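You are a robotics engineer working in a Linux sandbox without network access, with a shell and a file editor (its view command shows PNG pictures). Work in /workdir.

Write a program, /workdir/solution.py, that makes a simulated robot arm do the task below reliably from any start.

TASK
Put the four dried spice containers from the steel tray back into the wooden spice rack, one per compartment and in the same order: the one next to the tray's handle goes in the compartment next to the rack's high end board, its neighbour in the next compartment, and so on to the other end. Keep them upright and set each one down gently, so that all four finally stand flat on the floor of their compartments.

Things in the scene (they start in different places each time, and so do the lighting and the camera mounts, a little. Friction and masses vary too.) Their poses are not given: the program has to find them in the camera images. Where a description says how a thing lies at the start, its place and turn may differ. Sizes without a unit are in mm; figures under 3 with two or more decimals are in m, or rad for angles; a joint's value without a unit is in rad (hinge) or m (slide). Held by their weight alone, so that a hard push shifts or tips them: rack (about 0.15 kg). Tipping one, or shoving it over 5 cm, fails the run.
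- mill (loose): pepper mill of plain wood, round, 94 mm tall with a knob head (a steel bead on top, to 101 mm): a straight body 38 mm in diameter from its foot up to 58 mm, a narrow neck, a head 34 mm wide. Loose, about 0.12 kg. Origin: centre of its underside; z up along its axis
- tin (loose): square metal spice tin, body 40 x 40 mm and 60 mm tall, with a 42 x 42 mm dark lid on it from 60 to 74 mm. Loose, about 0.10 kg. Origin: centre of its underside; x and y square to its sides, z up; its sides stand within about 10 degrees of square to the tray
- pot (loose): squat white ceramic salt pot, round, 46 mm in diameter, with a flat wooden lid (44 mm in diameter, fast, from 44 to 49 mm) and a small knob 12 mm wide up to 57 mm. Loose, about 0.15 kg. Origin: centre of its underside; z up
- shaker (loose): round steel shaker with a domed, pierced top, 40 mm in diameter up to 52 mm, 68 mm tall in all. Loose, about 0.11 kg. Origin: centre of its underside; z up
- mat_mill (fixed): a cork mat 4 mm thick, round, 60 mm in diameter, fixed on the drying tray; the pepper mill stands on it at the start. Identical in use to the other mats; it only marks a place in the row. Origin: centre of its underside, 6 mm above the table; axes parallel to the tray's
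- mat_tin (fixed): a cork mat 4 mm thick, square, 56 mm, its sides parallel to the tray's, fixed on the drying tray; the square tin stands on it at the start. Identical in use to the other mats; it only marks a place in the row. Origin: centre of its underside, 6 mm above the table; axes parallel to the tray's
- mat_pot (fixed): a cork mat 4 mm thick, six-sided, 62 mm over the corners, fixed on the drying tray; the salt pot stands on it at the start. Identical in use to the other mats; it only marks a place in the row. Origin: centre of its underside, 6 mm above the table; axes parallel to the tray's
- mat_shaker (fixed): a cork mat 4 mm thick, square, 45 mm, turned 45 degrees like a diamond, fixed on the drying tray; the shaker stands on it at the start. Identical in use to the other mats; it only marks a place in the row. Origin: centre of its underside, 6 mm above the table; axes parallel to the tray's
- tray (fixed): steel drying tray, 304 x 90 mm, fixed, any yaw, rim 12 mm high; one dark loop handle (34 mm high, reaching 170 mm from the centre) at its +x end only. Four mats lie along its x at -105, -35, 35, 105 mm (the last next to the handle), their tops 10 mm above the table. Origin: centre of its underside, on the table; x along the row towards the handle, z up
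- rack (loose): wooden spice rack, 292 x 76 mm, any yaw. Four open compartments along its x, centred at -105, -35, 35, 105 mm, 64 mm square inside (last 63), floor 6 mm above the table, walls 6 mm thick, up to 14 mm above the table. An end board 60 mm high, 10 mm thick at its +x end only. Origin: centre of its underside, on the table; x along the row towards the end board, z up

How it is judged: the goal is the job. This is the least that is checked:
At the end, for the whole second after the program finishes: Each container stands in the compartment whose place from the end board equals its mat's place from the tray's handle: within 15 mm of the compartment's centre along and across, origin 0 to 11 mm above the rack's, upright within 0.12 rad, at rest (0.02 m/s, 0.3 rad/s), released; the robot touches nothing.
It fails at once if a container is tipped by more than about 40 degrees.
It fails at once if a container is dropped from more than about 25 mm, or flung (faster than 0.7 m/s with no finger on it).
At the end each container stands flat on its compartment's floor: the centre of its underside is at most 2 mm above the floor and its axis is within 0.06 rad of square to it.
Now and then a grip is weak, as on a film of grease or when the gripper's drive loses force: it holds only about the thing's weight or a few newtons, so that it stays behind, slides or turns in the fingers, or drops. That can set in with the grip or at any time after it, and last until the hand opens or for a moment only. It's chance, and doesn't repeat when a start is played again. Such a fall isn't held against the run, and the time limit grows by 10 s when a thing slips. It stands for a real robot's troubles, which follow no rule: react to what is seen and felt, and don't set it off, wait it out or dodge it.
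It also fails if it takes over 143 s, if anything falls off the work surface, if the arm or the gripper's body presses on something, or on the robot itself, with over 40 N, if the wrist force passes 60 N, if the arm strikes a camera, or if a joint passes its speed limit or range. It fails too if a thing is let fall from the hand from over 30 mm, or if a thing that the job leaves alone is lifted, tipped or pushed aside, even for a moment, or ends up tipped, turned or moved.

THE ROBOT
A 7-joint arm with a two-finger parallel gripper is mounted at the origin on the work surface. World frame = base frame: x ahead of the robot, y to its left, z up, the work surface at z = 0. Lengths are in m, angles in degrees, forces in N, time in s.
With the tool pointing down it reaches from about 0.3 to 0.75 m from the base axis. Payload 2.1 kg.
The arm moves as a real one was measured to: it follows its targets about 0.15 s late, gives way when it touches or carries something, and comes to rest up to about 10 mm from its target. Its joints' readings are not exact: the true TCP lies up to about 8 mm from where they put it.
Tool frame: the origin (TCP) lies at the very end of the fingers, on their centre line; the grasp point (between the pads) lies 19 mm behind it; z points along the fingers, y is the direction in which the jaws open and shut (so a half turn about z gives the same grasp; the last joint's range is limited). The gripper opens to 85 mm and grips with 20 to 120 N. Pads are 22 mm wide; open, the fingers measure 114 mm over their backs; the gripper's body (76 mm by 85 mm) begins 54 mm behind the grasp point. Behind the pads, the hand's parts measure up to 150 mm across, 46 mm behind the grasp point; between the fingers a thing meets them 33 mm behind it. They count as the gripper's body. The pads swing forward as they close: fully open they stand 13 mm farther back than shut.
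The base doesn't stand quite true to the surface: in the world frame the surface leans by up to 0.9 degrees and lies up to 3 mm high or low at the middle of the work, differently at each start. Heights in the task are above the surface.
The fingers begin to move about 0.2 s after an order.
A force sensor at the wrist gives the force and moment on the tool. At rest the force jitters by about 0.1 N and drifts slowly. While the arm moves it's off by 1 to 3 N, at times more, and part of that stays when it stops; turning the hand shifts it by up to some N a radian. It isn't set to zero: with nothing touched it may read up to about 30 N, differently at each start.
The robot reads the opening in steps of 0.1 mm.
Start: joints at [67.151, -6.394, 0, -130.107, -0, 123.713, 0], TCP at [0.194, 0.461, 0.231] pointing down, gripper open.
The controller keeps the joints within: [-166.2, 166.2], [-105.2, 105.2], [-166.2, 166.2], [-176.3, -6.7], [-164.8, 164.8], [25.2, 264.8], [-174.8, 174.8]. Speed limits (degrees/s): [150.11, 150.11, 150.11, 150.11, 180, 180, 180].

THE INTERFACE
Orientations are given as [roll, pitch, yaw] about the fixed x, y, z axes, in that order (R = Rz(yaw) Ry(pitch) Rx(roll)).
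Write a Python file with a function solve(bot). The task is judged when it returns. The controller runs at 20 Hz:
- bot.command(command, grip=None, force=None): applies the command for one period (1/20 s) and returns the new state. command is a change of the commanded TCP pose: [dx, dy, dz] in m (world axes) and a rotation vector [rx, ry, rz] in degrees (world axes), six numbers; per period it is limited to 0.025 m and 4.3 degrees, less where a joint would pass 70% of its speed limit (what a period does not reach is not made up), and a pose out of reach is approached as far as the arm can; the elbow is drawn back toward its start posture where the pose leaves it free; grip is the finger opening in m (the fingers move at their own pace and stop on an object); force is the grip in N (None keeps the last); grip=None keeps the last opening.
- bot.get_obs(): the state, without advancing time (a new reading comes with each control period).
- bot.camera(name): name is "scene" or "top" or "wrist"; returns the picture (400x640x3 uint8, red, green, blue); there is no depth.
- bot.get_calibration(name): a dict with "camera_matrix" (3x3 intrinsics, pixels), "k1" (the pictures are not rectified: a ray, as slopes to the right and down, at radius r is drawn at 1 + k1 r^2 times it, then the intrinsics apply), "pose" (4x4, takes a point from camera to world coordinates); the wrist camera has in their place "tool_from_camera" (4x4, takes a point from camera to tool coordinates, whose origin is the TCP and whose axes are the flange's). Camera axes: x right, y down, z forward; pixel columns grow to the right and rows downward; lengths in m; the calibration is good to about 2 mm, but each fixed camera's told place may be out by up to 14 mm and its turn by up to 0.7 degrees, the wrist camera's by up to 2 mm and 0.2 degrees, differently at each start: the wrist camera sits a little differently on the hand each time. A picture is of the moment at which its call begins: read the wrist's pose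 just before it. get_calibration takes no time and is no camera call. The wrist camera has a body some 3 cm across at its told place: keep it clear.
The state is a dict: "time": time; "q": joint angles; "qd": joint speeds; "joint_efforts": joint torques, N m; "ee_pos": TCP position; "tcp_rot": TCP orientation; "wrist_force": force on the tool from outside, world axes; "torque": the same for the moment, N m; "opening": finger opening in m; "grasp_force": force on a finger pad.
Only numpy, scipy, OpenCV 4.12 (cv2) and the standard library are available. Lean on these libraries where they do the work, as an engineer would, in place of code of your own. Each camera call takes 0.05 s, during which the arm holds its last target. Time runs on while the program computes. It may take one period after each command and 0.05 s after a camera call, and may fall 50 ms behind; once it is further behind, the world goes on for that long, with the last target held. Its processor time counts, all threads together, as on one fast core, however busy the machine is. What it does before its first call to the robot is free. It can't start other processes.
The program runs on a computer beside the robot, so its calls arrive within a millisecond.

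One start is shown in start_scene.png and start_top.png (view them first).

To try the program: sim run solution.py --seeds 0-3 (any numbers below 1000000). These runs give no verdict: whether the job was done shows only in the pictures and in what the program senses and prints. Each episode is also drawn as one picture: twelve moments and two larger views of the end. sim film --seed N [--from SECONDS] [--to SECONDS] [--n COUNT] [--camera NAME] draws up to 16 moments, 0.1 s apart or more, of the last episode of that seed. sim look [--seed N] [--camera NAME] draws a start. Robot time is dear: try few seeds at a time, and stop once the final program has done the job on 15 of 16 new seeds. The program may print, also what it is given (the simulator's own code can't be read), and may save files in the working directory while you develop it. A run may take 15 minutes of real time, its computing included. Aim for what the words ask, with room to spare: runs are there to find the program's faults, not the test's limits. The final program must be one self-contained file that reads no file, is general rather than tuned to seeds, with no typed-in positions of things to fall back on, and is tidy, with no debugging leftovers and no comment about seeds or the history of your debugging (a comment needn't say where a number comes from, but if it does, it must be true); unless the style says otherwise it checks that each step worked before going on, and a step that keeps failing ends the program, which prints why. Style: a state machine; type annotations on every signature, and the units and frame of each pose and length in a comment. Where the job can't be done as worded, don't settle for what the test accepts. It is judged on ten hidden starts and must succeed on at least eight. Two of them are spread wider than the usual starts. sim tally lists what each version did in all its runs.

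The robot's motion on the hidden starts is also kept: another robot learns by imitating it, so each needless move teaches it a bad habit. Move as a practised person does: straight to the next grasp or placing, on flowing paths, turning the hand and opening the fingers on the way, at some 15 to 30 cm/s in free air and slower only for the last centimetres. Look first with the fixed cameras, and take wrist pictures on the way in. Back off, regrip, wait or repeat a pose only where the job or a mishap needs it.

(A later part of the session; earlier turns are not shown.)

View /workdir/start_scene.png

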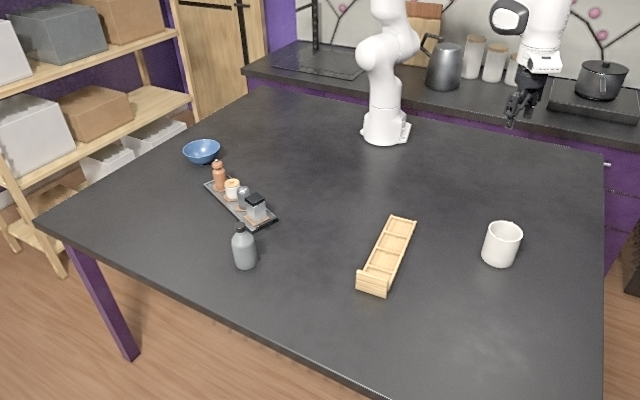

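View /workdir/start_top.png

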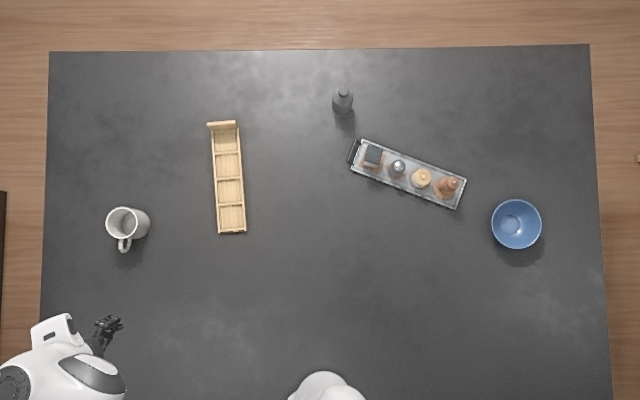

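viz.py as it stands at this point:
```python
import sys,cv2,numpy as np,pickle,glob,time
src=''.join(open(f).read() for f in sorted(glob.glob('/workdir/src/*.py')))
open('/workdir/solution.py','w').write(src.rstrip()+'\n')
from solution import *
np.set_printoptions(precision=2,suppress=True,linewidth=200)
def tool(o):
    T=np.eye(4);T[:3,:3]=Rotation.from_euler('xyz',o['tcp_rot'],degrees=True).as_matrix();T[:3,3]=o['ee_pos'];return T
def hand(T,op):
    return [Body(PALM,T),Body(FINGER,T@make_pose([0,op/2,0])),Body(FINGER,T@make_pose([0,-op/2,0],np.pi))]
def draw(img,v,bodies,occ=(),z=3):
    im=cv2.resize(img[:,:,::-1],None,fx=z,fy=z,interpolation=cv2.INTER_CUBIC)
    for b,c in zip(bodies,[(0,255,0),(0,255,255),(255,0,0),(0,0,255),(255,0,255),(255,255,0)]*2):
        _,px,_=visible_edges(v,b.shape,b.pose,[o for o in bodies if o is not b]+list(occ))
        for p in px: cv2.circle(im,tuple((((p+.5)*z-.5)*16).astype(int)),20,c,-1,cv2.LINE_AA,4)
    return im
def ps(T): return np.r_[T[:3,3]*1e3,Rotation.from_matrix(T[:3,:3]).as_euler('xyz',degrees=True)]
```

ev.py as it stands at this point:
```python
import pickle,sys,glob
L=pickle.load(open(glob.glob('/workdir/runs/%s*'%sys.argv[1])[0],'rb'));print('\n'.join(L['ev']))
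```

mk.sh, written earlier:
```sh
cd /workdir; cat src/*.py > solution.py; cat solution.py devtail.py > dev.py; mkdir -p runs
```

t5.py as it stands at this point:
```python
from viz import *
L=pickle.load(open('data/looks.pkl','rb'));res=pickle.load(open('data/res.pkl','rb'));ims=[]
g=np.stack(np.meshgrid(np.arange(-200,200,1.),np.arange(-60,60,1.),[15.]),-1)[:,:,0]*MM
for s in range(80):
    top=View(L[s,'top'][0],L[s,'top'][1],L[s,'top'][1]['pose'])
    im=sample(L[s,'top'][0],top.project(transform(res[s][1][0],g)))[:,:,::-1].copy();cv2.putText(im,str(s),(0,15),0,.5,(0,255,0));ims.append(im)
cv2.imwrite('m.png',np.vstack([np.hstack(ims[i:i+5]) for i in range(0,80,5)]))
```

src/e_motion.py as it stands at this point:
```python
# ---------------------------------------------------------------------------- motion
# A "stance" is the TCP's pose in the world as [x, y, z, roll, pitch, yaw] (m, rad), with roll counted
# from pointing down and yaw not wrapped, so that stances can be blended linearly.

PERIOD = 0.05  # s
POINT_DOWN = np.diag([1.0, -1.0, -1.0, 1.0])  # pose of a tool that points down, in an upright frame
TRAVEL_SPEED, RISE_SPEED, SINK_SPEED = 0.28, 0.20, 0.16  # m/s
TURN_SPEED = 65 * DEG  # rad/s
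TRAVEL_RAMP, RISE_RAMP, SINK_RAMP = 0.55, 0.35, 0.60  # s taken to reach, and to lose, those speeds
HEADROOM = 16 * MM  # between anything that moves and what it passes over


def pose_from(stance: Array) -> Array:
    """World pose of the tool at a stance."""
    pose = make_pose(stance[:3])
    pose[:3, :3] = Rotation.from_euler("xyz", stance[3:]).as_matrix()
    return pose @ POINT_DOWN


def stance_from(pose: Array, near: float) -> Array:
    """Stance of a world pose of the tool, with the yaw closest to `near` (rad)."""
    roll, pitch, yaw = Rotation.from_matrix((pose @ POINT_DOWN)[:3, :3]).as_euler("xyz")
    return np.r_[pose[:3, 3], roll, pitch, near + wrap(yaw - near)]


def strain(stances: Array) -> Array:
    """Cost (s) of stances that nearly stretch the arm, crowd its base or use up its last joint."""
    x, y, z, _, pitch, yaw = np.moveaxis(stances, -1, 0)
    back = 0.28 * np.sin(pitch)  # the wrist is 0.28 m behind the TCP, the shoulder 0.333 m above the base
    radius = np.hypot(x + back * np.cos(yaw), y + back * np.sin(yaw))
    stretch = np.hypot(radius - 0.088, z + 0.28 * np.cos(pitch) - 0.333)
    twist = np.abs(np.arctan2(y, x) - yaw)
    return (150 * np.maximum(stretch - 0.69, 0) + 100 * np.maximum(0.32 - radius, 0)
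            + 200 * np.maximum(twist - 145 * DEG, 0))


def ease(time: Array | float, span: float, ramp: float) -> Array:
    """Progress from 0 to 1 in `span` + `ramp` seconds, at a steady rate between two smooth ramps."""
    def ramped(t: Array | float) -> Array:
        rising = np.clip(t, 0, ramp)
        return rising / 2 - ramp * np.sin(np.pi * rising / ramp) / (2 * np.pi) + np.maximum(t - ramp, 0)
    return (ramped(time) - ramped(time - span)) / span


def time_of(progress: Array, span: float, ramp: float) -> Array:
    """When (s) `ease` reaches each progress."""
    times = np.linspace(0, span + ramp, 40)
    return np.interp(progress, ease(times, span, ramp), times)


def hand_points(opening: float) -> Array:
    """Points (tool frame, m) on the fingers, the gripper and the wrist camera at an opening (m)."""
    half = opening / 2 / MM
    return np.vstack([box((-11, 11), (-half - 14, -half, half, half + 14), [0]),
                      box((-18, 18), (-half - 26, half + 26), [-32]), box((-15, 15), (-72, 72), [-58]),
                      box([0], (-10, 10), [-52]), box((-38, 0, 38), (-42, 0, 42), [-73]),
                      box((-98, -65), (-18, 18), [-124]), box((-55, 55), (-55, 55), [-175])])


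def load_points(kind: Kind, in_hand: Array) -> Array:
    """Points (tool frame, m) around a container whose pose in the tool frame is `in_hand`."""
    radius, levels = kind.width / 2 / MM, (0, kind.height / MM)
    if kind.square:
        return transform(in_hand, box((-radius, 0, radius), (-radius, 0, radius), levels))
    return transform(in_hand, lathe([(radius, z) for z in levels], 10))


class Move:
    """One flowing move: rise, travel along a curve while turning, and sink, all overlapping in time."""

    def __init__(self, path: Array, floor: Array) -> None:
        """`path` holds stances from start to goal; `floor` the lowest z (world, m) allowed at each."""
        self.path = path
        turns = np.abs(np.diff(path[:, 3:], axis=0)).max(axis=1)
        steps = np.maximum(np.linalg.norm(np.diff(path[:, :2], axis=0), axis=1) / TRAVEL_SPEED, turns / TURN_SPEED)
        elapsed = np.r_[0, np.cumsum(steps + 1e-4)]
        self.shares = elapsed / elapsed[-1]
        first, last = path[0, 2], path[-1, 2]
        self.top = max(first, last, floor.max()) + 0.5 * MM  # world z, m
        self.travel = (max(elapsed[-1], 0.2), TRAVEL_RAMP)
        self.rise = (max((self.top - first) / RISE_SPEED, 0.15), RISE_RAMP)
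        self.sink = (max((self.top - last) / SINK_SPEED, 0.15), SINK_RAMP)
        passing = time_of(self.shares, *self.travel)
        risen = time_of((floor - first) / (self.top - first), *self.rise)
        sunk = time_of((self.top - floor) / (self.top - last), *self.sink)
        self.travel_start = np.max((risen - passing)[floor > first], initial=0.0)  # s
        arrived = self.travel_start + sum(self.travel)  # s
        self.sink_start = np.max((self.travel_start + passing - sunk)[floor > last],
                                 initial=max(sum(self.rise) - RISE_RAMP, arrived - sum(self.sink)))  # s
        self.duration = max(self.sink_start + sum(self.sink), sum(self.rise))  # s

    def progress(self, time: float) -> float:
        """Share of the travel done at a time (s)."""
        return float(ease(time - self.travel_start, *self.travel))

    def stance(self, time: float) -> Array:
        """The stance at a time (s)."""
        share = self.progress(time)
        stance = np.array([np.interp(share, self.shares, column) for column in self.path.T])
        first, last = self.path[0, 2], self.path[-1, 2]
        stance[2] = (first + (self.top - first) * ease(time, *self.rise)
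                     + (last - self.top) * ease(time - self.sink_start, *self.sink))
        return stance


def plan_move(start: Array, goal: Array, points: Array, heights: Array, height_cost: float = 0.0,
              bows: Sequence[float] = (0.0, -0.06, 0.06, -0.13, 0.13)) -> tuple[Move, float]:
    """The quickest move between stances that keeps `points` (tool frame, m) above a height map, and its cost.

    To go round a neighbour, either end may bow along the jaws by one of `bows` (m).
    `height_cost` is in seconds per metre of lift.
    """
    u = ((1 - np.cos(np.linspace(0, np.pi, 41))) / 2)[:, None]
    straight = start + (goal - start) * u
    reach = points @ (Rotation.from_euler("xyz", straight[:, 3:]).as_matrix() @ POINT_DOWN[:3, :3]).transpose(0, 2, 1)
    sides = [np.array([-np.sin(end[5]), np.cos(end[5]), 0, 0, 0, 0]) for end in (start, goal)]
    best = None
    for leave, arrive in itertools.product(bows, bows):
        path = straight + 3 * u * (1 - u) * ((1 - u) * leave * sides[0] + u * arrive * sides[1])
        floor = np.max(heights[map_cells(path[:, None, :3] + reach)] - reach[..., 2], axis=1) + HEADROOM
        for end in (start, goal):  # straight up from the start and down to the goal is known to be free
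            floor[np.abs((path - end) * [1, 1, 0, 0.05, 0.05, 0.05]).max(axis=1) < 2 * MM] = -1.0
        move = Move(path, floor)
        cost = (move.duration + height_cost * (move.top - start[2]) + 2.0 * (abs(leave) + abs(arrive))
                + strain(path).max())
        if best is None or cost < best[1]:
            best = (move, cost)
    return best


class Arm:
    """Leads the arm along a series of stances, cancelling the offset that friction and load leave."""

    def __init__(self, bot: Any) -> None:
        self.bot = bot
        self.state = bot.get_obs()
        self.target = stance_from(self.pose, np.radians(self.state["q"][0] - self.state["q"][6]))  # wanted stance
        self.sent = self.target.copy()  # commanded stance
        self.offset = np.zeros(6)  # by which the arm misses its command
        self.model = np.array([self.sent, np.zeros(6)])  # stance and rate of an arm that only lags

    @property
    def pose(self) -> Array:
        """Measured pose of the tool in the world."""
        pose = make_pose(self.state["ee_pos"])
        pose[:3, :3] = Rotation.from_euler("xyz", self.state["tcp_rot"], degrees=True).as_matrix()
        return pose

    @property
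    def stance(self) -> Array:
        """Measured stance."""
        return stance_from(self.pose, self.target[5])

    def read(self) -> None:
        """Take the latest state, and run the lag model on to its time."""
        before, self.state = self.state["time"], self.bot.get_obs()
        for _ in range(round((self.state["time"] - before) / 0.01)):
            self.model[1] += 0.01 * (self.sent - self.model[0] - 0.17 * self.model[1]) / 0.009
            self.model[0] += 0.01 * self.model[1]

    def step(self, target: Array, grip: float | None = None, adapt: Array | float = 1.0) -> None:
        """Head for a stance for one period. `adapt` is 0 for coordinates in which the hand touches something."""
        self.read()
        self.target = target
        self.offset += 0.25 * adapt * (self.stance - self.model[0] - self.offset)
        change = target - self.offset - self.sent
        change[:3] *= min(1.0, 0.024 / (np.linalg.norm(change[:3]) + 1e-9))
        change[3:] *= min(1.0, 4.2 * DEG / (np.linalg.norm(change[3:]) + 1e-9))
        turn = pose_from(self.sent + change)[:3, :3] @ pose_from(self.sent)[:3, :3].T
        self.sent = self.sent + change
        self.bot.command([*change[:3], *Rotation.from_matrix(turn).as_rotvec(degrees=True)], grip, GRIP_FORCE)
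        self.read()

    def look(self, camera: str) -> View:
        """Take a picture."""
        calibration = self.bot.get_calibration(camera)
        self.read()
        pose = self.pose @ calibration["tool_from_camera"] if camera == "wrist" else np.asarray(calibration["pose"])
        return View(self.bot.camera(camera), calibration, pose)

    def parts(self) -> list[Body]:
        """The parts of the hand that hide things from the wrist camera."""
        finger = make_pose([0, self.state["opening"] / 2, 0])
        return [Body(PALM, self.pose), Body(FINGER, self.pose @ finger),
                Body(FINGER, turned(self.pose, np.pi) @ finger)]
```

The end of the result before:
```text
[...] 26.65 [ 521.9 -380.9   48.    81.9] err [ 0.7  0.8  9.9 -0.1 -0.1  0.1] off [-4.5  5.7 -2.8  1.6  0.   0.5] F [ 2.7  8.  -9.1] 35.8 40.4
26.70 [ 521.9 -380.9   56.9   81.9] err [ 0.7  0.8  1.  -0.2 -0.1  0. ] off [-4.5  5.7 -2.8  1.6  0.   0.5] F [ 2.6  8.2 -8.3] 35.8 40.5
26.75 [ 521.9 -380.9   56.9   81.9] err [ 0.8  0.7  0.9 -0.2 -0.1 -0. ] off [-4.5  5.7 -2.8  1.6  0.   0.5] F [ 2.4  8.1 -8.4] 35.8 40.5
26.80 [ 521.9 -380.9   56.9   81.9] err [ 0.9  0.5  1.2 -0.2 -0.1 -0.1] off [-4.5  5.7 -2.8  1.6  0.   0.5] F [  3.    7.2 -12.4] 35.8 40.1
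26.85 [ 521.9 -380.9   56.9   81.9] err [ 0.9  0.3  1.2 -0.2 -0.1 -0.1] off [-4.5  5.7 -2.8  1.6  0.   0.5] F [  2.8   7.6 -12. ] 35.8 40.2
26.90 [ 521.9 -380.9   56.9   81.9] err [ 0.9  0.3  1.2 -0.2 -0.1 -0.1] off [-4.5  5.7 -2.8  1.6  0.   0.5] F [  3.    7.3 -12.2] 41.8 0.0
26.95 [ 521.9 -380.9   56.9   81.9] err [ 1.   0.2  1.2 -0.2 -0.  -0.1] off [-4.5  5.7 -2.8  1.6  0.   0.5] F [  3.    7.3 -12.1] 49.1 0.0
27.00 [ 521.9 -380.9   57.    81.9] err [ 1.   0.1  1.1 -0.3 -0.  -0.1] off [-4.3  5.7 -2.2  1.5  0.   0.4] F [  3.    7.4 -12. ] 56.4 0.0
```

```bash
cd /workdir; cat > arm_model.py <<'E'
# development only: a physical arm model fitted to logged runs
import numpy as np,pickle,glob
from scipy.spatial.transform import Rotation as Ro
DH=[(0,.333,0),(0,0,-90),(0,.316,90),(.0825,0,90),(-.0825,.384,-90),(0,0,90),(.088,0,90)]
MS=[4.97,.647,3.229,3.588,1.226,1.667,.736,1.2]
CM=np.array([(.0039,.0021,-.0476),(-.0031,-.0287,.0035),(.0275,.0393,-.0665),(-.0532,.1044,.0275),(-.012,.041,-.0384),(.0601,-.0141,-.0105),(.0105,-.0043,.0616),(0,0,.16)])
def kin(q,full=False):
    T=np.eye(4);Ts=[]
    for (a,d,al),t in zip(DH,q):
        al=np.radians(al);ca,sa,c,s=np.cos(al),np.sin(al),np.cos(t),np.sin(t)
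        T=T@np.array([[c,-s,0,a],[s*ca,c*ca,-sa,-d*sa],[s*sa,c*sa,ca,d*ca],[0,0,0,1]]);Ts.append(T)
    Ts=np.array(Ts);ax=Ts[:,:3,2];og=Ts[:,:3,3];jac=lambda p:np.vstack([np.cross(ax,p-og).T,ax.T])
    p=T[:3,3]+.2804*T[:3,2]
    if not full:return p,T[:3,:3],jac(p)
    M=np.zeros((7,7))
    for i in range(8):
        k=min(i,6);J=jac(Ts[k,:3,:3]@CM[i]+og[k]);J[:,k+1:]=0;M+=MS[i]*J[:3].T@J[:3]+.004*MS[i]*J[3:].T@J[3:]
    return p,T[:3,:3],jac(p),jac(T[:3,3]+.107*T[:3,2]),M
Q0=np.radians([67.151,-6.394,0,-130.107,0,123.713,0])
def ik(qd,p,R,k):
    J=kin(qd)[2];qd=qd+(np.eye(7)-np.linalg.pinv(J)@J)@(Q0-qd)*k
    for _ in range(2):
        a,B,J=kin(qd);qd=qd+J.T@np.linalg.solve(J@J.T+1e-4*np.eye(6),np.r_[p-a,Ro.from_matrix(R@B.T).as_rotvec()])
    return qd
X0=np.r_[40,30,50,25,35,25,10, 4,6,5,5,3,2,1, 750,15,37,2, [.5]*7, [.1]*7, 1, .02,.02]
def advance(X,q,v,qprev,qd,Jf,M,n=10):
    Kp=X[:,:7,None]*np.eye(7)+X[:,14,None,None]*(Jf[:3].T@Jf[:3])+X[:,15,None,None]*(Jf[3:].T@Jf[3:])
    Kd=X[:,7:14,None]*np.eye(7)+X[:,16,None,None]*(Jf[:3].T@Jf[:3])+X[:,17,None,None]*(Jf[3:].T@Jf[3:])
    Mm=M*X[:,32,None,None]+X[:,25:32,None]*np.eye(7);h=.05/n
    for i in range(n):
        w=np.clip(((i+1)*h-X[:,33:34])/.02+.5,0,1);t=qprev+(qd-qprev)*w
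        D=Kd+(X[:,18:25]/np.sqrt(v**2+(X[:,34:35]*.1)**2))[:,:,None]*np.eye(7)
        v=np.linalg.solve(Mm+h*D,(Mm@v[...,None]+h*Kp@(t-q)[...,None]))[...,0];q=q+h*v
    return q,v
if __name__=='__main__':
    from scipy.optimize import least_squares
    np.set_printoptions(precision=3,suppress=True,linewidth=200)
    D=[];Rd=np.diag([1,-1,-1.])
    cal,log,_=pickle.load(open('data/p1.pkl','rb'));D.append([(o,c[:3],Ro.from_euler('z',c[3],degrees=True).as_matrix()@Rd) for c,o in log])
    L=pickle.load(open(glob.glob('runs/000*')[0],'rb'));D.append([(o,(t-f)[:3],Ro.from_euler('xyz',(t-f)[3:]).as_matrix()@Rd) for o,t,f,g in L['obs']])
    def qds(d,k):
        qd=np.radians(d[0][0]['q']);out=[]
        for o,p,R in d:qd=ik(qd,p,R,k);out.append(qd)
        return np.array(out)
    e={k:np.mean([np.abs(qds(d,k)-np.radians([o['q'] for o,_,_ in d]))[:,2].mean() for d in D]) for k in(.015,.02,.025,.03,.04,.05)};print(e);k=min(e,key=e.get)
    P=[[(o,qd,kin(np.radians(o['q']),True)) for (o,_,_),qd in zip(d,qds(d,k))] for d in D]
    def res(Z):
        X=X0*np.exp(Z);out=[]
        for d in P:
            q=np.tile(np.radians(d[0][0]['q']),(len(X),1));v=0*q;prev=d[0][1];t=d[0][0]['time']-.05
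            for o,qd,(p,R,J,Jf,M) in d:
                for _ in range(round((o['time']-t)/.05)-1):q,v=advance(X,q,v,prev,prev,Jf,M)
                q,v=advance(X,q,v,prev,qd,Jf,M);prev=qd;t=o['time']
                out.append((q-np.radians(o['q']))@J.T*([1e3]*3+[57.3*3]*3)*(0 if d is P[0] and 19.8<t<21.2 else 1))
        return np.c_[np.concatenate(out,1),Z*3]
    def jac(z):r=res(np.vstack([z,z+1e-3*np.eye(len(z))]));return ((r[1:]-r[0])/1e-3).T
    print(res(np.zeros((1,35)))[0,:-35].reshape(-1,6).std(0))
    r=least_squares(lambda z:res(z[None])[0],np.zeros(35),jac,loss='soft_l1',max_nfev=20)
    print(X0*np.exp(r.x),r.fun[:-35].reshape(-1,6).std(0));pickle.dump((X0*np.exp(r.x),k),open('data/arm.pkl','wb'))
E
time OMP_NUM_THREADS=1 python3 arm_model.py
```

```text
{0.015: np.float64(0.35834213896475997), 0.02: np.float64(0.3571991029705789), 0.025: np.float64(0.35675183466849136), 0.03: np.float64(0.3566207952450158), 0.04: np.float64(0.35675409384227175), 0.05: np.float64(0.35706681544931185)}
[11.362 11.866 19.741  5.891  5.489  7.495]
[ 44.212 100.026  20.213  59.208  40.232  13.83   14.349   9.678  13.141   1.765   7.182   8.244   3.663   2.238  89.093   8.193   3.036   1.742   0.744   2.089   0.228   1.533   0.135   0.04
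   0.148   0.075   0.505   0.109   1.005   0.112   0.252   0.088   0.238   0.063   0.002] [ 8.606  4.969 19.569  5.734  5.196  2.492]

real	0m38.003s
user	0m37.739s
sys	0m0.171s
```

```bash
cd /workdir; cat > t9.py <<'E'
s=open('arm_model.py').read().split("    e={k:")[0];exec(s)
for d in D:
    q=qds(d,.02)
    for i in range(0,len(d),25):print('%.2f'%d[i][0]['time'],np.degrees(q[i]).round(1),d[i][0]['q'].round(1))
E
python3 t9.py
```

```text
0.20 [  67.1   -6.5   -0.  -130.2   -0.   123.7    0. ] [  67.2   -6.4   -0.  -130.2    0.   123.7   -0. ]
1.55 [  50.    -4.2  -17.2 -130.1   -1.5  126.     0.8] [  52.1   -7.6  -12.7 -132.9   -1.3  124.6   -0.3]
2.95 [  34.    20.3  -26.7 -102.3   10.4  120.2    0. ] [  27.3   18.4  -19.  -104.1    5.9  122.5    1.5]
4.30 [  32.1   24.3  -24.2 -105.4   12.2  127.1   -1.1] [  20.8   20.6  -11.9 -104.6    5.7  123.6    2.5]
5.60 [ 27.6  33.  -21.9 -92.2  13.9 122.5  -2. ] [  16.3   25.3   -7.3 -102.     4.6  128.1    3.1]
6.90 [ 24.7  37.7 -19.3 -87.3  13.9 122.6  -1.9] [ 13.   34.3  -4.5 -88.2   3.5 122.6   3.3]
8.20 [ 23.4  40.4 -17.5 -88.1  14.  126.4  -2. ] [ 11.7  37.4  -3.  -88.3   2.7 124.4   3.8]
9.50 [ 22.6  42.1 -16.4 -88.3  14.  128.4  -1.9] [ 11.1  40.7  -2.2 -88.6   2.2 128.2   4. ]
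10.85 [ 22.3  42.  -16.  -88.3  13.6 128.4  -1.7] [ 10.8  40.7  -1.8 -88.5   1.8 128.3   4.2]
12.10 [ 23.3  34.4 -17.9 -85.5  11.3 118.   -0.4] [ 10.6  33.2  -1.7 -86.1   1.5 119.9   4.4]
13.50 [  20.1   22.9  -30.2 -106.    13.9  125.2   19.9] [   2.7   24.5   -7.9 -100.     2.2  122.3   19. ]
14.85 [   2.4   29.7  -44.9 -102.1   24.3  121.7   46.5] [ -18.2   22.   -19.6 -105.     7.6  125.5   54. ]
16.25 [  -0.4   33.8  -41.1 -103.8   27.3  127.3   44.8] [ -25.6   25.2  -12.2 -104.6    7.2  127.6   56.7]
17.65 [  -1.5   35.2  -39.6 -104.1   28.2  129.    44.3] [ -29.9   27.8   -7.4 -105.     5.2  131.1   57.9]
18.90 [  -2.8   37.4  -37.8 -104.3   29.7  131.4   43.4] [ -32.3   30.1   -4.7 -105.4    3.8  133.9   58.8]
20.15 [  -4.    39.8  -36.1 -104.1   31.4  133.6   42.5] [ -33.7   31.9   -3.2 -105.5    2.9  136.    59.4]
21.45 [  -4.1   39.9  -35.9 -104.1   31.4  133.7   42.5] [ -34.4   33.    -2.4 -105.6    2.3  137.3   59.8]
22.75 [   0.7   29.   -42.8 -102.2   22.9  122.1   47.5] [ -34.8   22.6   -2.1 -103.5    1.7  127.1   60.2]
24.05 [   0.9   25.6  -39.8 -105.3   19.5  124.    30.2] [ -35.4   22.1    0.  -103.9    0.4  126.2   53.3]
25.30 [   2.1   17.7  -31.5 -113.3   11.6  127.9  -26.9] [ -36.7   16.7    9.6 -111.8   -2.6  126.8  -14.3]
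26.60 [   1.3   17.5  -30.7 -113.3   11.2  128.   -47.8] [ -35.4   16.6    8.4 -111.9   -2.6  126.9  -27. ]
27.85 [  -5.1   16.5  -23.9 -113.4    8.4  128.3 -114.8] [ -37.3   16.6   10.3 -112.    -2.8  126.9 -104. ]
29.15 [   3.2    9.5  -23.5 -123.8    5.1  132.5 -107.8] [ -32.3   13.8    9.3 -116.9   -2.8  128.4 -105.4]
30.40 [  27.     2.6  -15.3 -136.3    1.   138.8  -82.5] [  -7.7    3.3   19.2 -135.3   -1.5  137.   -81.8]
0.55 [  67.1   -6.4   -0.  -130.2   -0.   123.7    0. ] [  67.1   -6.4   -0.  -130.2   -0.   123.7   -0. ]
1.80 [  50.7   -5.5  -16.2 -129.1   -2.6  124.2    1.4] [  51.1   -9.6  -12.5 -132.9   -2.1  123.7   -0.3]
3.20 [  30.4   35.1  -20.7 -104.8   18.1  138.1   -5.1] [  25.7   32.5  -15.6 -105.5   10.7  136.4   -1. ]
4.50 [  25.8   22.5  -22.5 -112.8   11.2  133.6  -17.9] [  19.    27.9  -11.2 -107.5    6.   136.9   -2.7]
5.95 [ -12.1   29.9  -18.5 -111.2   13.5  139.  -124.6] [ -20.9   22.1   -7.5 -116.1    4.9  137.  -110.4]
7.25 [ -15.1   29.8  -15.9 -112.    10.3  140.5 -119.2] [ -24.5   30.9   -5.7 -111.3    3.1  140.9 -114.1]
8.60 [  18.5   11.3  -20.5 -128.2    3.3  140.   -29.6] [  -4.8   11.7   -0.6 -126.2   -0.6  137.4  -40.7]
10.00 [  28.9   23.4  -17.3 -122.7   10.5  146.3   -5. ] [   9.1   22.5    2.  -122.4   -2.4  144.8    4.6]
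11.35 [  19.    12.4  -22.7 -127.3    8.   137.9  -51. ] [   0.3   11.3   -0.6 -126.5   -1.5  137.5  -26.5]
12.80 [  -6.2   27.5  -18.4 -116.6   16.   142.7 -118.4] [ -21.8   25.5   -1.7 -117.3    1.7  141.8 -108.3]
14.10 [  -5.    17.9  -19.2 -118.9    9.1  135.1 -109.8] [ -22.3   19.7   -1.7 -117.4    2.   138.7 -107. ]
15.45 [  30.3    5.2  -19.5 -138.1   -0.5  144.4    8.4] [   3.3    6.     5.3 -136.7   -2.9  142.6   -1.5]
16.80 [  32.8   14.7  -19.4 -138.     8.   152.5    1.2] [   7.1   14.9    4.7 -137.1   -3.5  153.3    9.7]
18.20 [  10.    17.1  -24.7 -122.2   11.6  135.5 -100.2] [  -9.1   12.4   -1.8 -127.8    0.5  140.6  -74.8]
19.60 [   0.2   26.1  -17.2 -121.8   17.4  147.1 -111.7] [ -15.9   24.8   -1.2 -121.2    2.9  145.9 -101.8]
20.90 [  13.9   20.8  -20.4 -111.4    9.8  129.6  -60.3] [  -8.9   13.9    1.  -118.2    2.7  132.7  -72.3]
22.35 [ 25.   41.8 -19.  -88.4  15.3 128.9  -3.9] [ 11.5  40.2  -2.6 -86.6   1.6 125.5   4.9]
23.65 [  19.1   24.7  -19.3 -101.4    9.7  124.3  -25.6] [  7.3  30.7  -2.2 -92.4   1.1 124.6  -7. ]
25.15 [ -14.9   25.4  -21.7 -104.9   14.2  128.5 -126. ] [ -28.6   18.9   -3.2 -109.8    2.2  129.6 -106.9]
26.50 [ -21.1   33.   -16.7 -105.5   15.3  138.1 -128. ] [ -33.8   31.    -2.5 -105.9    2.7  137.2 -120.3]
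27.75 [ -20.3   25.1  -18.1 -104.7    9.8  127.7 -124.9] [ -34.1   23.    -2.4 -104.5    2.7  128.4 -119.7]
```

```bash
cd /workdir; sed -i 's/@(Q0-qd)\*k/@((Q0-qd)*np.eye(7)[2])*k/; s/for k in(.015,.02,.025,.03,.04,.05)/for k in(.03,.04,.05,.06,.08)/' arm_model.py; time OMP_NUM_THREADS=1 python3 arm_model.py
```

```text
{0.03: np.float64(0.023707662114016995), 0.04: np.float64(0.015330446097165487), 0.05: np.float64(0.026835145546117472), 0.06: np.float64(0.03744334971395561), 0.08: np.float64(0.05195570993194952)}
[ 6.663 10.349  7.04   1.359  1.79   6.879]
[ 58.885  12.955  51.401  21.476  20.092  22.797   5.289   4.281   2.78    7.413   6.419   3.612   2.432   0.881 619.988   7.918  56.284   1.396   2.102   1.452   0.812   0.557   0.479   0.8
   0.189   0.099   0.075   0.104   0.199   0.09    0.124   0.048   1.126   0.062   0.006] [0.971 1.763 1.377 0.415 0.402 0.933]

real	0m31.022s
user	0m30.825s
sys	0m0.168s
```

```bash
cd /workdir; cat > tune.py <<'E'
from viz import *
import arm_model as am, os
from multiprocessing import Pool
X,K=pickle.load(open('data/arm.pkl','rb'))
if not os.path.exists('data/moves.pkl') or len(sys.argv)>1:
    L=pickle.load(open('data/looks.pkl','rb'));MV=[]
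    for s in range(1,9):
        w=World(*[View(L[s,n][0],L[s,n][1],L[s,n][1]['pose']) for n in('top','scene')]);j=Job.__new__(Job);j.world=w
        st=np.array([.194,.46,.231,0,0,67*DEG]);seq=[]
        for it in [w.items[s%4],w.items[(s+2)%4]]:
            t=j.plan_transfer(it,st);seq.append(plan_move(st,t.pick,hand_points(.066),w.heights(w.bodies()))[0])
            pts=np.vstack([hand_points(.04),load_points(it.kind,np.linalg.inv(t.grasp))])
            seq.append(plan_move(t.pick,t.place+[0,0,.005,0,0,0],pts,w.heights([b for b in w.bodies() if b is not it.body]),15)[0]);st=t.place;it.body.put(w.compartment(it),w.rack)
        MV.append([np.array([m.stance(t) for t in np.arange(.05,m.duration+.45,.05)]) for m in seq])
    pickle.dump(MV,open('data/moves.pkl','wb'))
MV=pickle.load(open('data/moves.pkl','rb'))
def ex(p):return np.array([p[0],p[0],p[1],p[2],p[2],p[3]])
def run(a):
    P,seq,Xs=a;kp,kd,ki,lag=[ex(r) for r in P.reshape(4,4)];rng=np.random.default_rng(0)
    q=am.Q0[None].copy();v=0*q;qd=am.Q0.copy()
    def meas():
        p,R,J,Jf,M=am.kin(q[0],True);T=np.eye(4);T[:3,:3]=R;T[:3,3]=p;return T,Jf,M
    T,Jf,M=meas();tg=stance_from(T,1.17);sent=tg.copy();mod=np.array([tg,0*tg]);I=np.zeros(6);e0=np.zeros(6);dt=1;out=[];rough=[];last=0*tg
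    for k,tr in enumerate(seq):
        E=[];Z=[]
        for i,r in enumerate(tr):
            prev=qd
            if i%7==6 and i<len(tr)-14: dt=2
            else:
                y=stance_from(T,tg[5]);e=y-mod[0];I+=ki*e;tg=r;c=r-I-kp*e-kd*(e-e0)/dt-sent;e0=e
                c[:3]*=min(1,.024/(np.linalg.norm(c[:3])+1e-9));c[3:]*=min(1,4.2*DEG/(np.linalg.norm(c[3:])+1e-9));sent=sent+c
                S=pose_from(sent);qd=am.ik(qd,S[:3,3],S[:3,:3],K);dt=1
            q,v=am.advance(Xs[None],q,v,prev,qd,Jf,M,5);T,Jf,M=meas()
            for _ in range(5):mod[1]+=.01*(tg-mod[0]-lag*mod[1])/(lag**2*.4);mod[0]+=.01*mod[1]
            y=stance_from(T,tg[5]);E.append(y-tr[-1]);Z.append(y)
        E=np.array(E);lat=np.hypot(*E.T[:2])*1e3;n=len(E)-1-np.argmax(E[::-1,2]>(.008 if k%2 else .03));n=max(n,len(E)-22)
        acc=np.diff(np.array(Z)[:,:3],3,axis=0)*1e3
        out.append([lat[n:].max(),lat[-3:].max(),max(0,-E[-15:,2].min()*1e3),abs(E[-1,2])*1e3,np.abs(E[-3:,3:5]).max()/DEG,abs(E[-1,5])/DEG,np.sqrt((acc**2).sum(1).mean())])
    return out
if __name__=='__main__':
    pool=Pool(4);X2=X.copy();X2[33]+=.0;X2[7:14]*=.75;X2[32]*=1.2
    def ev(P):return np.concatenate(pool.map(run,[(P,s,[X,X2][i%2]) for i,s in enumerate(MV)]))
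    W=np.array([.7,1,.7,.5,1,.3,2.5])
    cost=lambda P:np.sqrt((ev(P)**2).mean(0))@W
    P=np.array([[0,0,0,0],[0,0,0,0],[.2,.2,.2,.2],[.17,.17,.17,.2]],float).ravel();o=ev(P);print('base',o.mean(0),o.max(0))
    P=np.array([[.5,.5,.5,.5],[.5,.5,.5,.5],[.15,.1,.15,.1],[.17,.17,.17,.2]],float).ravel();best=cost(P);st=np.repeat([.3,.6,.05,.015],4)
    for rnd in range(4):
        for i in range(16):
            for sg in(1,-1):
                Q=P.copy();Q[i]+=sg*st[i]
                if Q[i]<0:continue
                c=cost(Q)
                if c<best:best,P=c,Q;break
        o=ev(P);print(best,P.reshape(4,4),o.mean(0),o.max(0),flush=True)
E
time OMP_NUM_THREADS=1 python3 tune.py
```

```text
base [9.14 6.35 4.43 1.8  0.69 0.29 1.01] [14.49 14.49 16.65  8.2   1.33  1.12  1.22]
9.445453605539118 [[0.8  0.8  0.8  0.8 ]
 [0.5  1.1  1.1  0.5 ]
 [0.1  0.05 0.1  0.15]
 [0.16 0.18 0.17 0.22]] [4.07 1.72 0.26 1.02 0.36 0.18 1.11] [7.58 5.09 2.49 2.49 0.77 0.72 1.36]
8.247182932798841 [[1.1  0.8  1.1  0.5 ]
 [0.5  1.1  1.1  0.5 ]
 [0.05 0.   0.15 0.2 ]
 [0.14 0.2  0.17 0.23]] [3.31 1.36 0.13 0.92 0.31 0.22 1.19] [6.19 3.68 1.92 2.21 0.64 0.56 1.46]
8.015917180303287 [[1.1  0.5  1.1  0.2 ]
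 [0.5  1.1  1.7  1.1 ]
 [0.05 0.   0.2  0.25]
 [0.14 0.22 0.17 0.23]] [3.13 1.41 0.08 0.89 0.29 0.22 1.19] [5.78 3.29 1.25 2.12 0.64 0.59 1.43]
7.99243540111579 [[1.1  0.5  1.1  0.2 ]
 [0.5  1.1  1.7  1.7 ]
 [0.05 0.   0.25 0.3 ]
 [0.14 0.2  0.17 0.23]] [3.13 1.38 0.12 0.77 0.28 0.21 1.2 ] [5.6  3.46 1.54 1.92 0.63 0.56 1.43]

real	2m0.417s
user	6m44.403s
sys	0m0.577s
```

```bash
cd /workdir; python3 - <<'E'
s=open('/workdir/src/e_motion.py').read()
a=s.index('class Arm:');b=s.index('    @property\n    def pose',a)
s=s[:a]+'''class Arm:
    """Leads the arm along a series of stances, holding it to them against friction and load."""

    # For each coordinate of a stance: the lag to expect (s), and the gains per period on any further error.
    LAG = np.array([0.145, 0.145, 0.2, 0.17, 0.17, 0.23])
    GAIN_P = np.array([1.0, 1.0, 0.6, 1.0, 1.0, 0.4])
    GAIN_I = np.array([0.07, 0.07, 0.03, 0.2, 0.2, 0.2])
    GAIN_D = np.array([0.6, 0.6, 1.0, 1.2, 1.2, 1.0])

    def __init__(self, bot: Any) -> None:
        self.bot = bot
        self.state = bot.get_obs()
        self.target = stance_from(self.pose, np.radians(self.state["q"][0] - self.state["q"][6]))  # wanted stance
        self.sent = self.target.copy()  # commanded stance
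        self.model = np.array([self.target, np.zeros(6)])  # stance and rate of an arm that only lags
        self.offset = np.zeros(6)  # integrated error
        self.error, self.error_time = np.zeros(6), self.state["time"]  # at the last step

'''+s[b:]
s=s.replace("0.01 * (self.sent - self.model[0] - 0.17 * self.model[1]) / 0.009","0.01 * (self.target - self.model[0] - self.LAG * self.model[1]) / (0.4 * self.LAG ** 2)")
s=s.replace('''        self.target = target
        self.offset += 0.25 * adapt * (self.stance - self.model[0] - self.offset)
        change = target - self.offset - self.sent
''','''        error = self.stance - self.model[0]
        rate = (error - self.error) * PERIOD / max(self.state["time"] - self.error_time, PERIOD)
        self.target, self.error, self.error_time = target, error, self.state["time"]
        self.offset += self.GAIN_I * adapt * error
        change = target - self.offset - self.GAIN_P * error - self.GAIN_D * rate - self.sent
''')
s=s.replace("np.max((risen - passing)[floor > first], initial=0.0)  # s","np.max((risen + 0.07 - passing)[floor > first], initial=wait)  # s; z lags most")
s=s.replace("def __init__(self, path: Array, floor: Array) -> None:","def __init__(self, path: Array, floor: Array, wait: float = 0.0) -> None:")
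open('/workdir/src/e_motion.py','w').write(s)
E
sh mk.sh; sim run dev.py --seeds 1-4; for i in 1 2 3 4; do python3 ev.py 00$i | grep -E "^[0-9.]+ (grasp|carry|set_down)" | cut -c1-200; echo; done
```

```text
seed 1: ran (12.37 s, 0.37 s of it while the program computed)
  peaks (forces smoothed over 0.04 s; joint_speed as a share of its limit): {'wrist_N': 22.41, 'joint_speed': 0.52}
  printed:
    Stopped: missed
    [('tin', 0, False, [408.0, -223.7]), ('mill', 1, False, [268.4, -239.1]), ('shaker', 0, False, [132.5, -258.8]), ('pot', 1, False, [16.4, -23.8])] t=11.1
    /workdir/runs/003_639157.pkl
seed 2: ran (6.31 s, 0.46 s of it while the program computed)
  peaks (forces smoothed over 0.04 s; joint_speed as a share of its limit): {'wrist_N': 24.07, 'joint_speed': 0.51}
  printed:
    Stopped: missed
    [('pot', 1, False, [-49.9, -405.4]), ('mill', 0, False, [-52.1, -390.0]), ('shaker', 0, False, [-53.8, -374.6]), ('tin', 0, False, [-55.5, -359.3])] t=5.0
    /workdir/runs/002_641912.pkl
seed 3: ran (6.05 s, 0.4 s of it while the program computed)
  peaks (forces smoothed over 0.04 s; joint_speed as a share of its limit): {'wrist_N': 10.31, 'joint_speed': 0.43}
  printed:
    Stopped: missed
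    [('mill', 1, False, [501.1, 294.6]), ('shaker', 0, False, [369.8, 330.7]), ('tin', 0, False, [238.3, 364.2]), ('pot', 0, False, [106.8, 397.6])] t=4.8
    /workdir/runs/001_640495.pkl
seed 4: ran (13.28 s, 0.33 s of it while the program computed)
  peaks (forces smoothed over 0.04 s; joint_speed as a share of its limit): {'wrist_N': 43.47, 'joint_speed': 0.61}
  printed:
    Stopped: lost
    [('shaker', 0, False, [-324.7, -101.1]), ('pot', 0, False, [-337.3, -141.1]), ('tin', 1, False, [-349.0, -187.3]), ('mill', 1, False, [-21.9, -0.3])] t=11.9
    /workdir/runs/004_643892.pkl
seed 1 drawn, picture: /workdir/pics/film_8_1.png
seed 2 drawn, picture: /workdir/pics/film_8_2.png
seed 3 drawn, picture: /workdir/pics/film_8_3.png
seed 4 drawn, picture: /workdir/pics/film_8_4.png
4 run


4.27 grasp -> CARRY pot 3 miss [ -0.8 -15.   -1.7   0.1  -0.1  -1.2] op 44.8 local [  -4.3    0.    15.4 -179.9    0.1  178.8] inrack 
6.57 carry -> SET_DOWN pot 3 miss [-3.5 25.6  3.7  0.1  0.6  1. ] op 44.8 local [  -4.3    0.    15.4 -179.9    0.1  178.8] inrack [ -18.8   19.9    9.1   -0.1   -0.7 -177.7]
6.82 set_down -> RELEASE pot 3 miss [  0.7 -29.1   6.8  -0.6  -0.1  -1.3] op 44.8 local [  -4.3    0.    15.4 -179.9    0.1  178.8] inrack [ 16.4 -23.8   7.2   0.6   0.1 179.8]

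3.13 grasp -> CARRY mill 3 miss [-0.4  2.1  1.4  0.3 -0.1 -0.3] op 36.0 local [  -0.7    0.4   47.4 -179.7    0.1  179.7] inrack 
5.68 carry -> SET_DOWN mill 3 miss [-6.  -9.5  7.   0.9  0.1 -0.7] op 36.0 local [  -0.7    0.4   47.4 -179.7    0.1  179.7] inrack [ 1.2 -5.  11.7 -0.8  0.  -1.2]
6.08 set_down -> RELEASE mill 3 miss [ 9.3 18.9  6.6 -0.  -0.4  0.1] op 36.0 local [  -0.7    0.4   47.4 -179.7    0.1  179.7] inrack [-21.9  -0.3   3.6   0.1   0.4   0.4]
9.88 grasp -> CARRY tin 2 miss [ 7.  -1.6  9.   0.3 -0.5 -0.1] op 45.9 local [  -5.6    0.3   39.  -179.7    0.5  179.9] inrack
```

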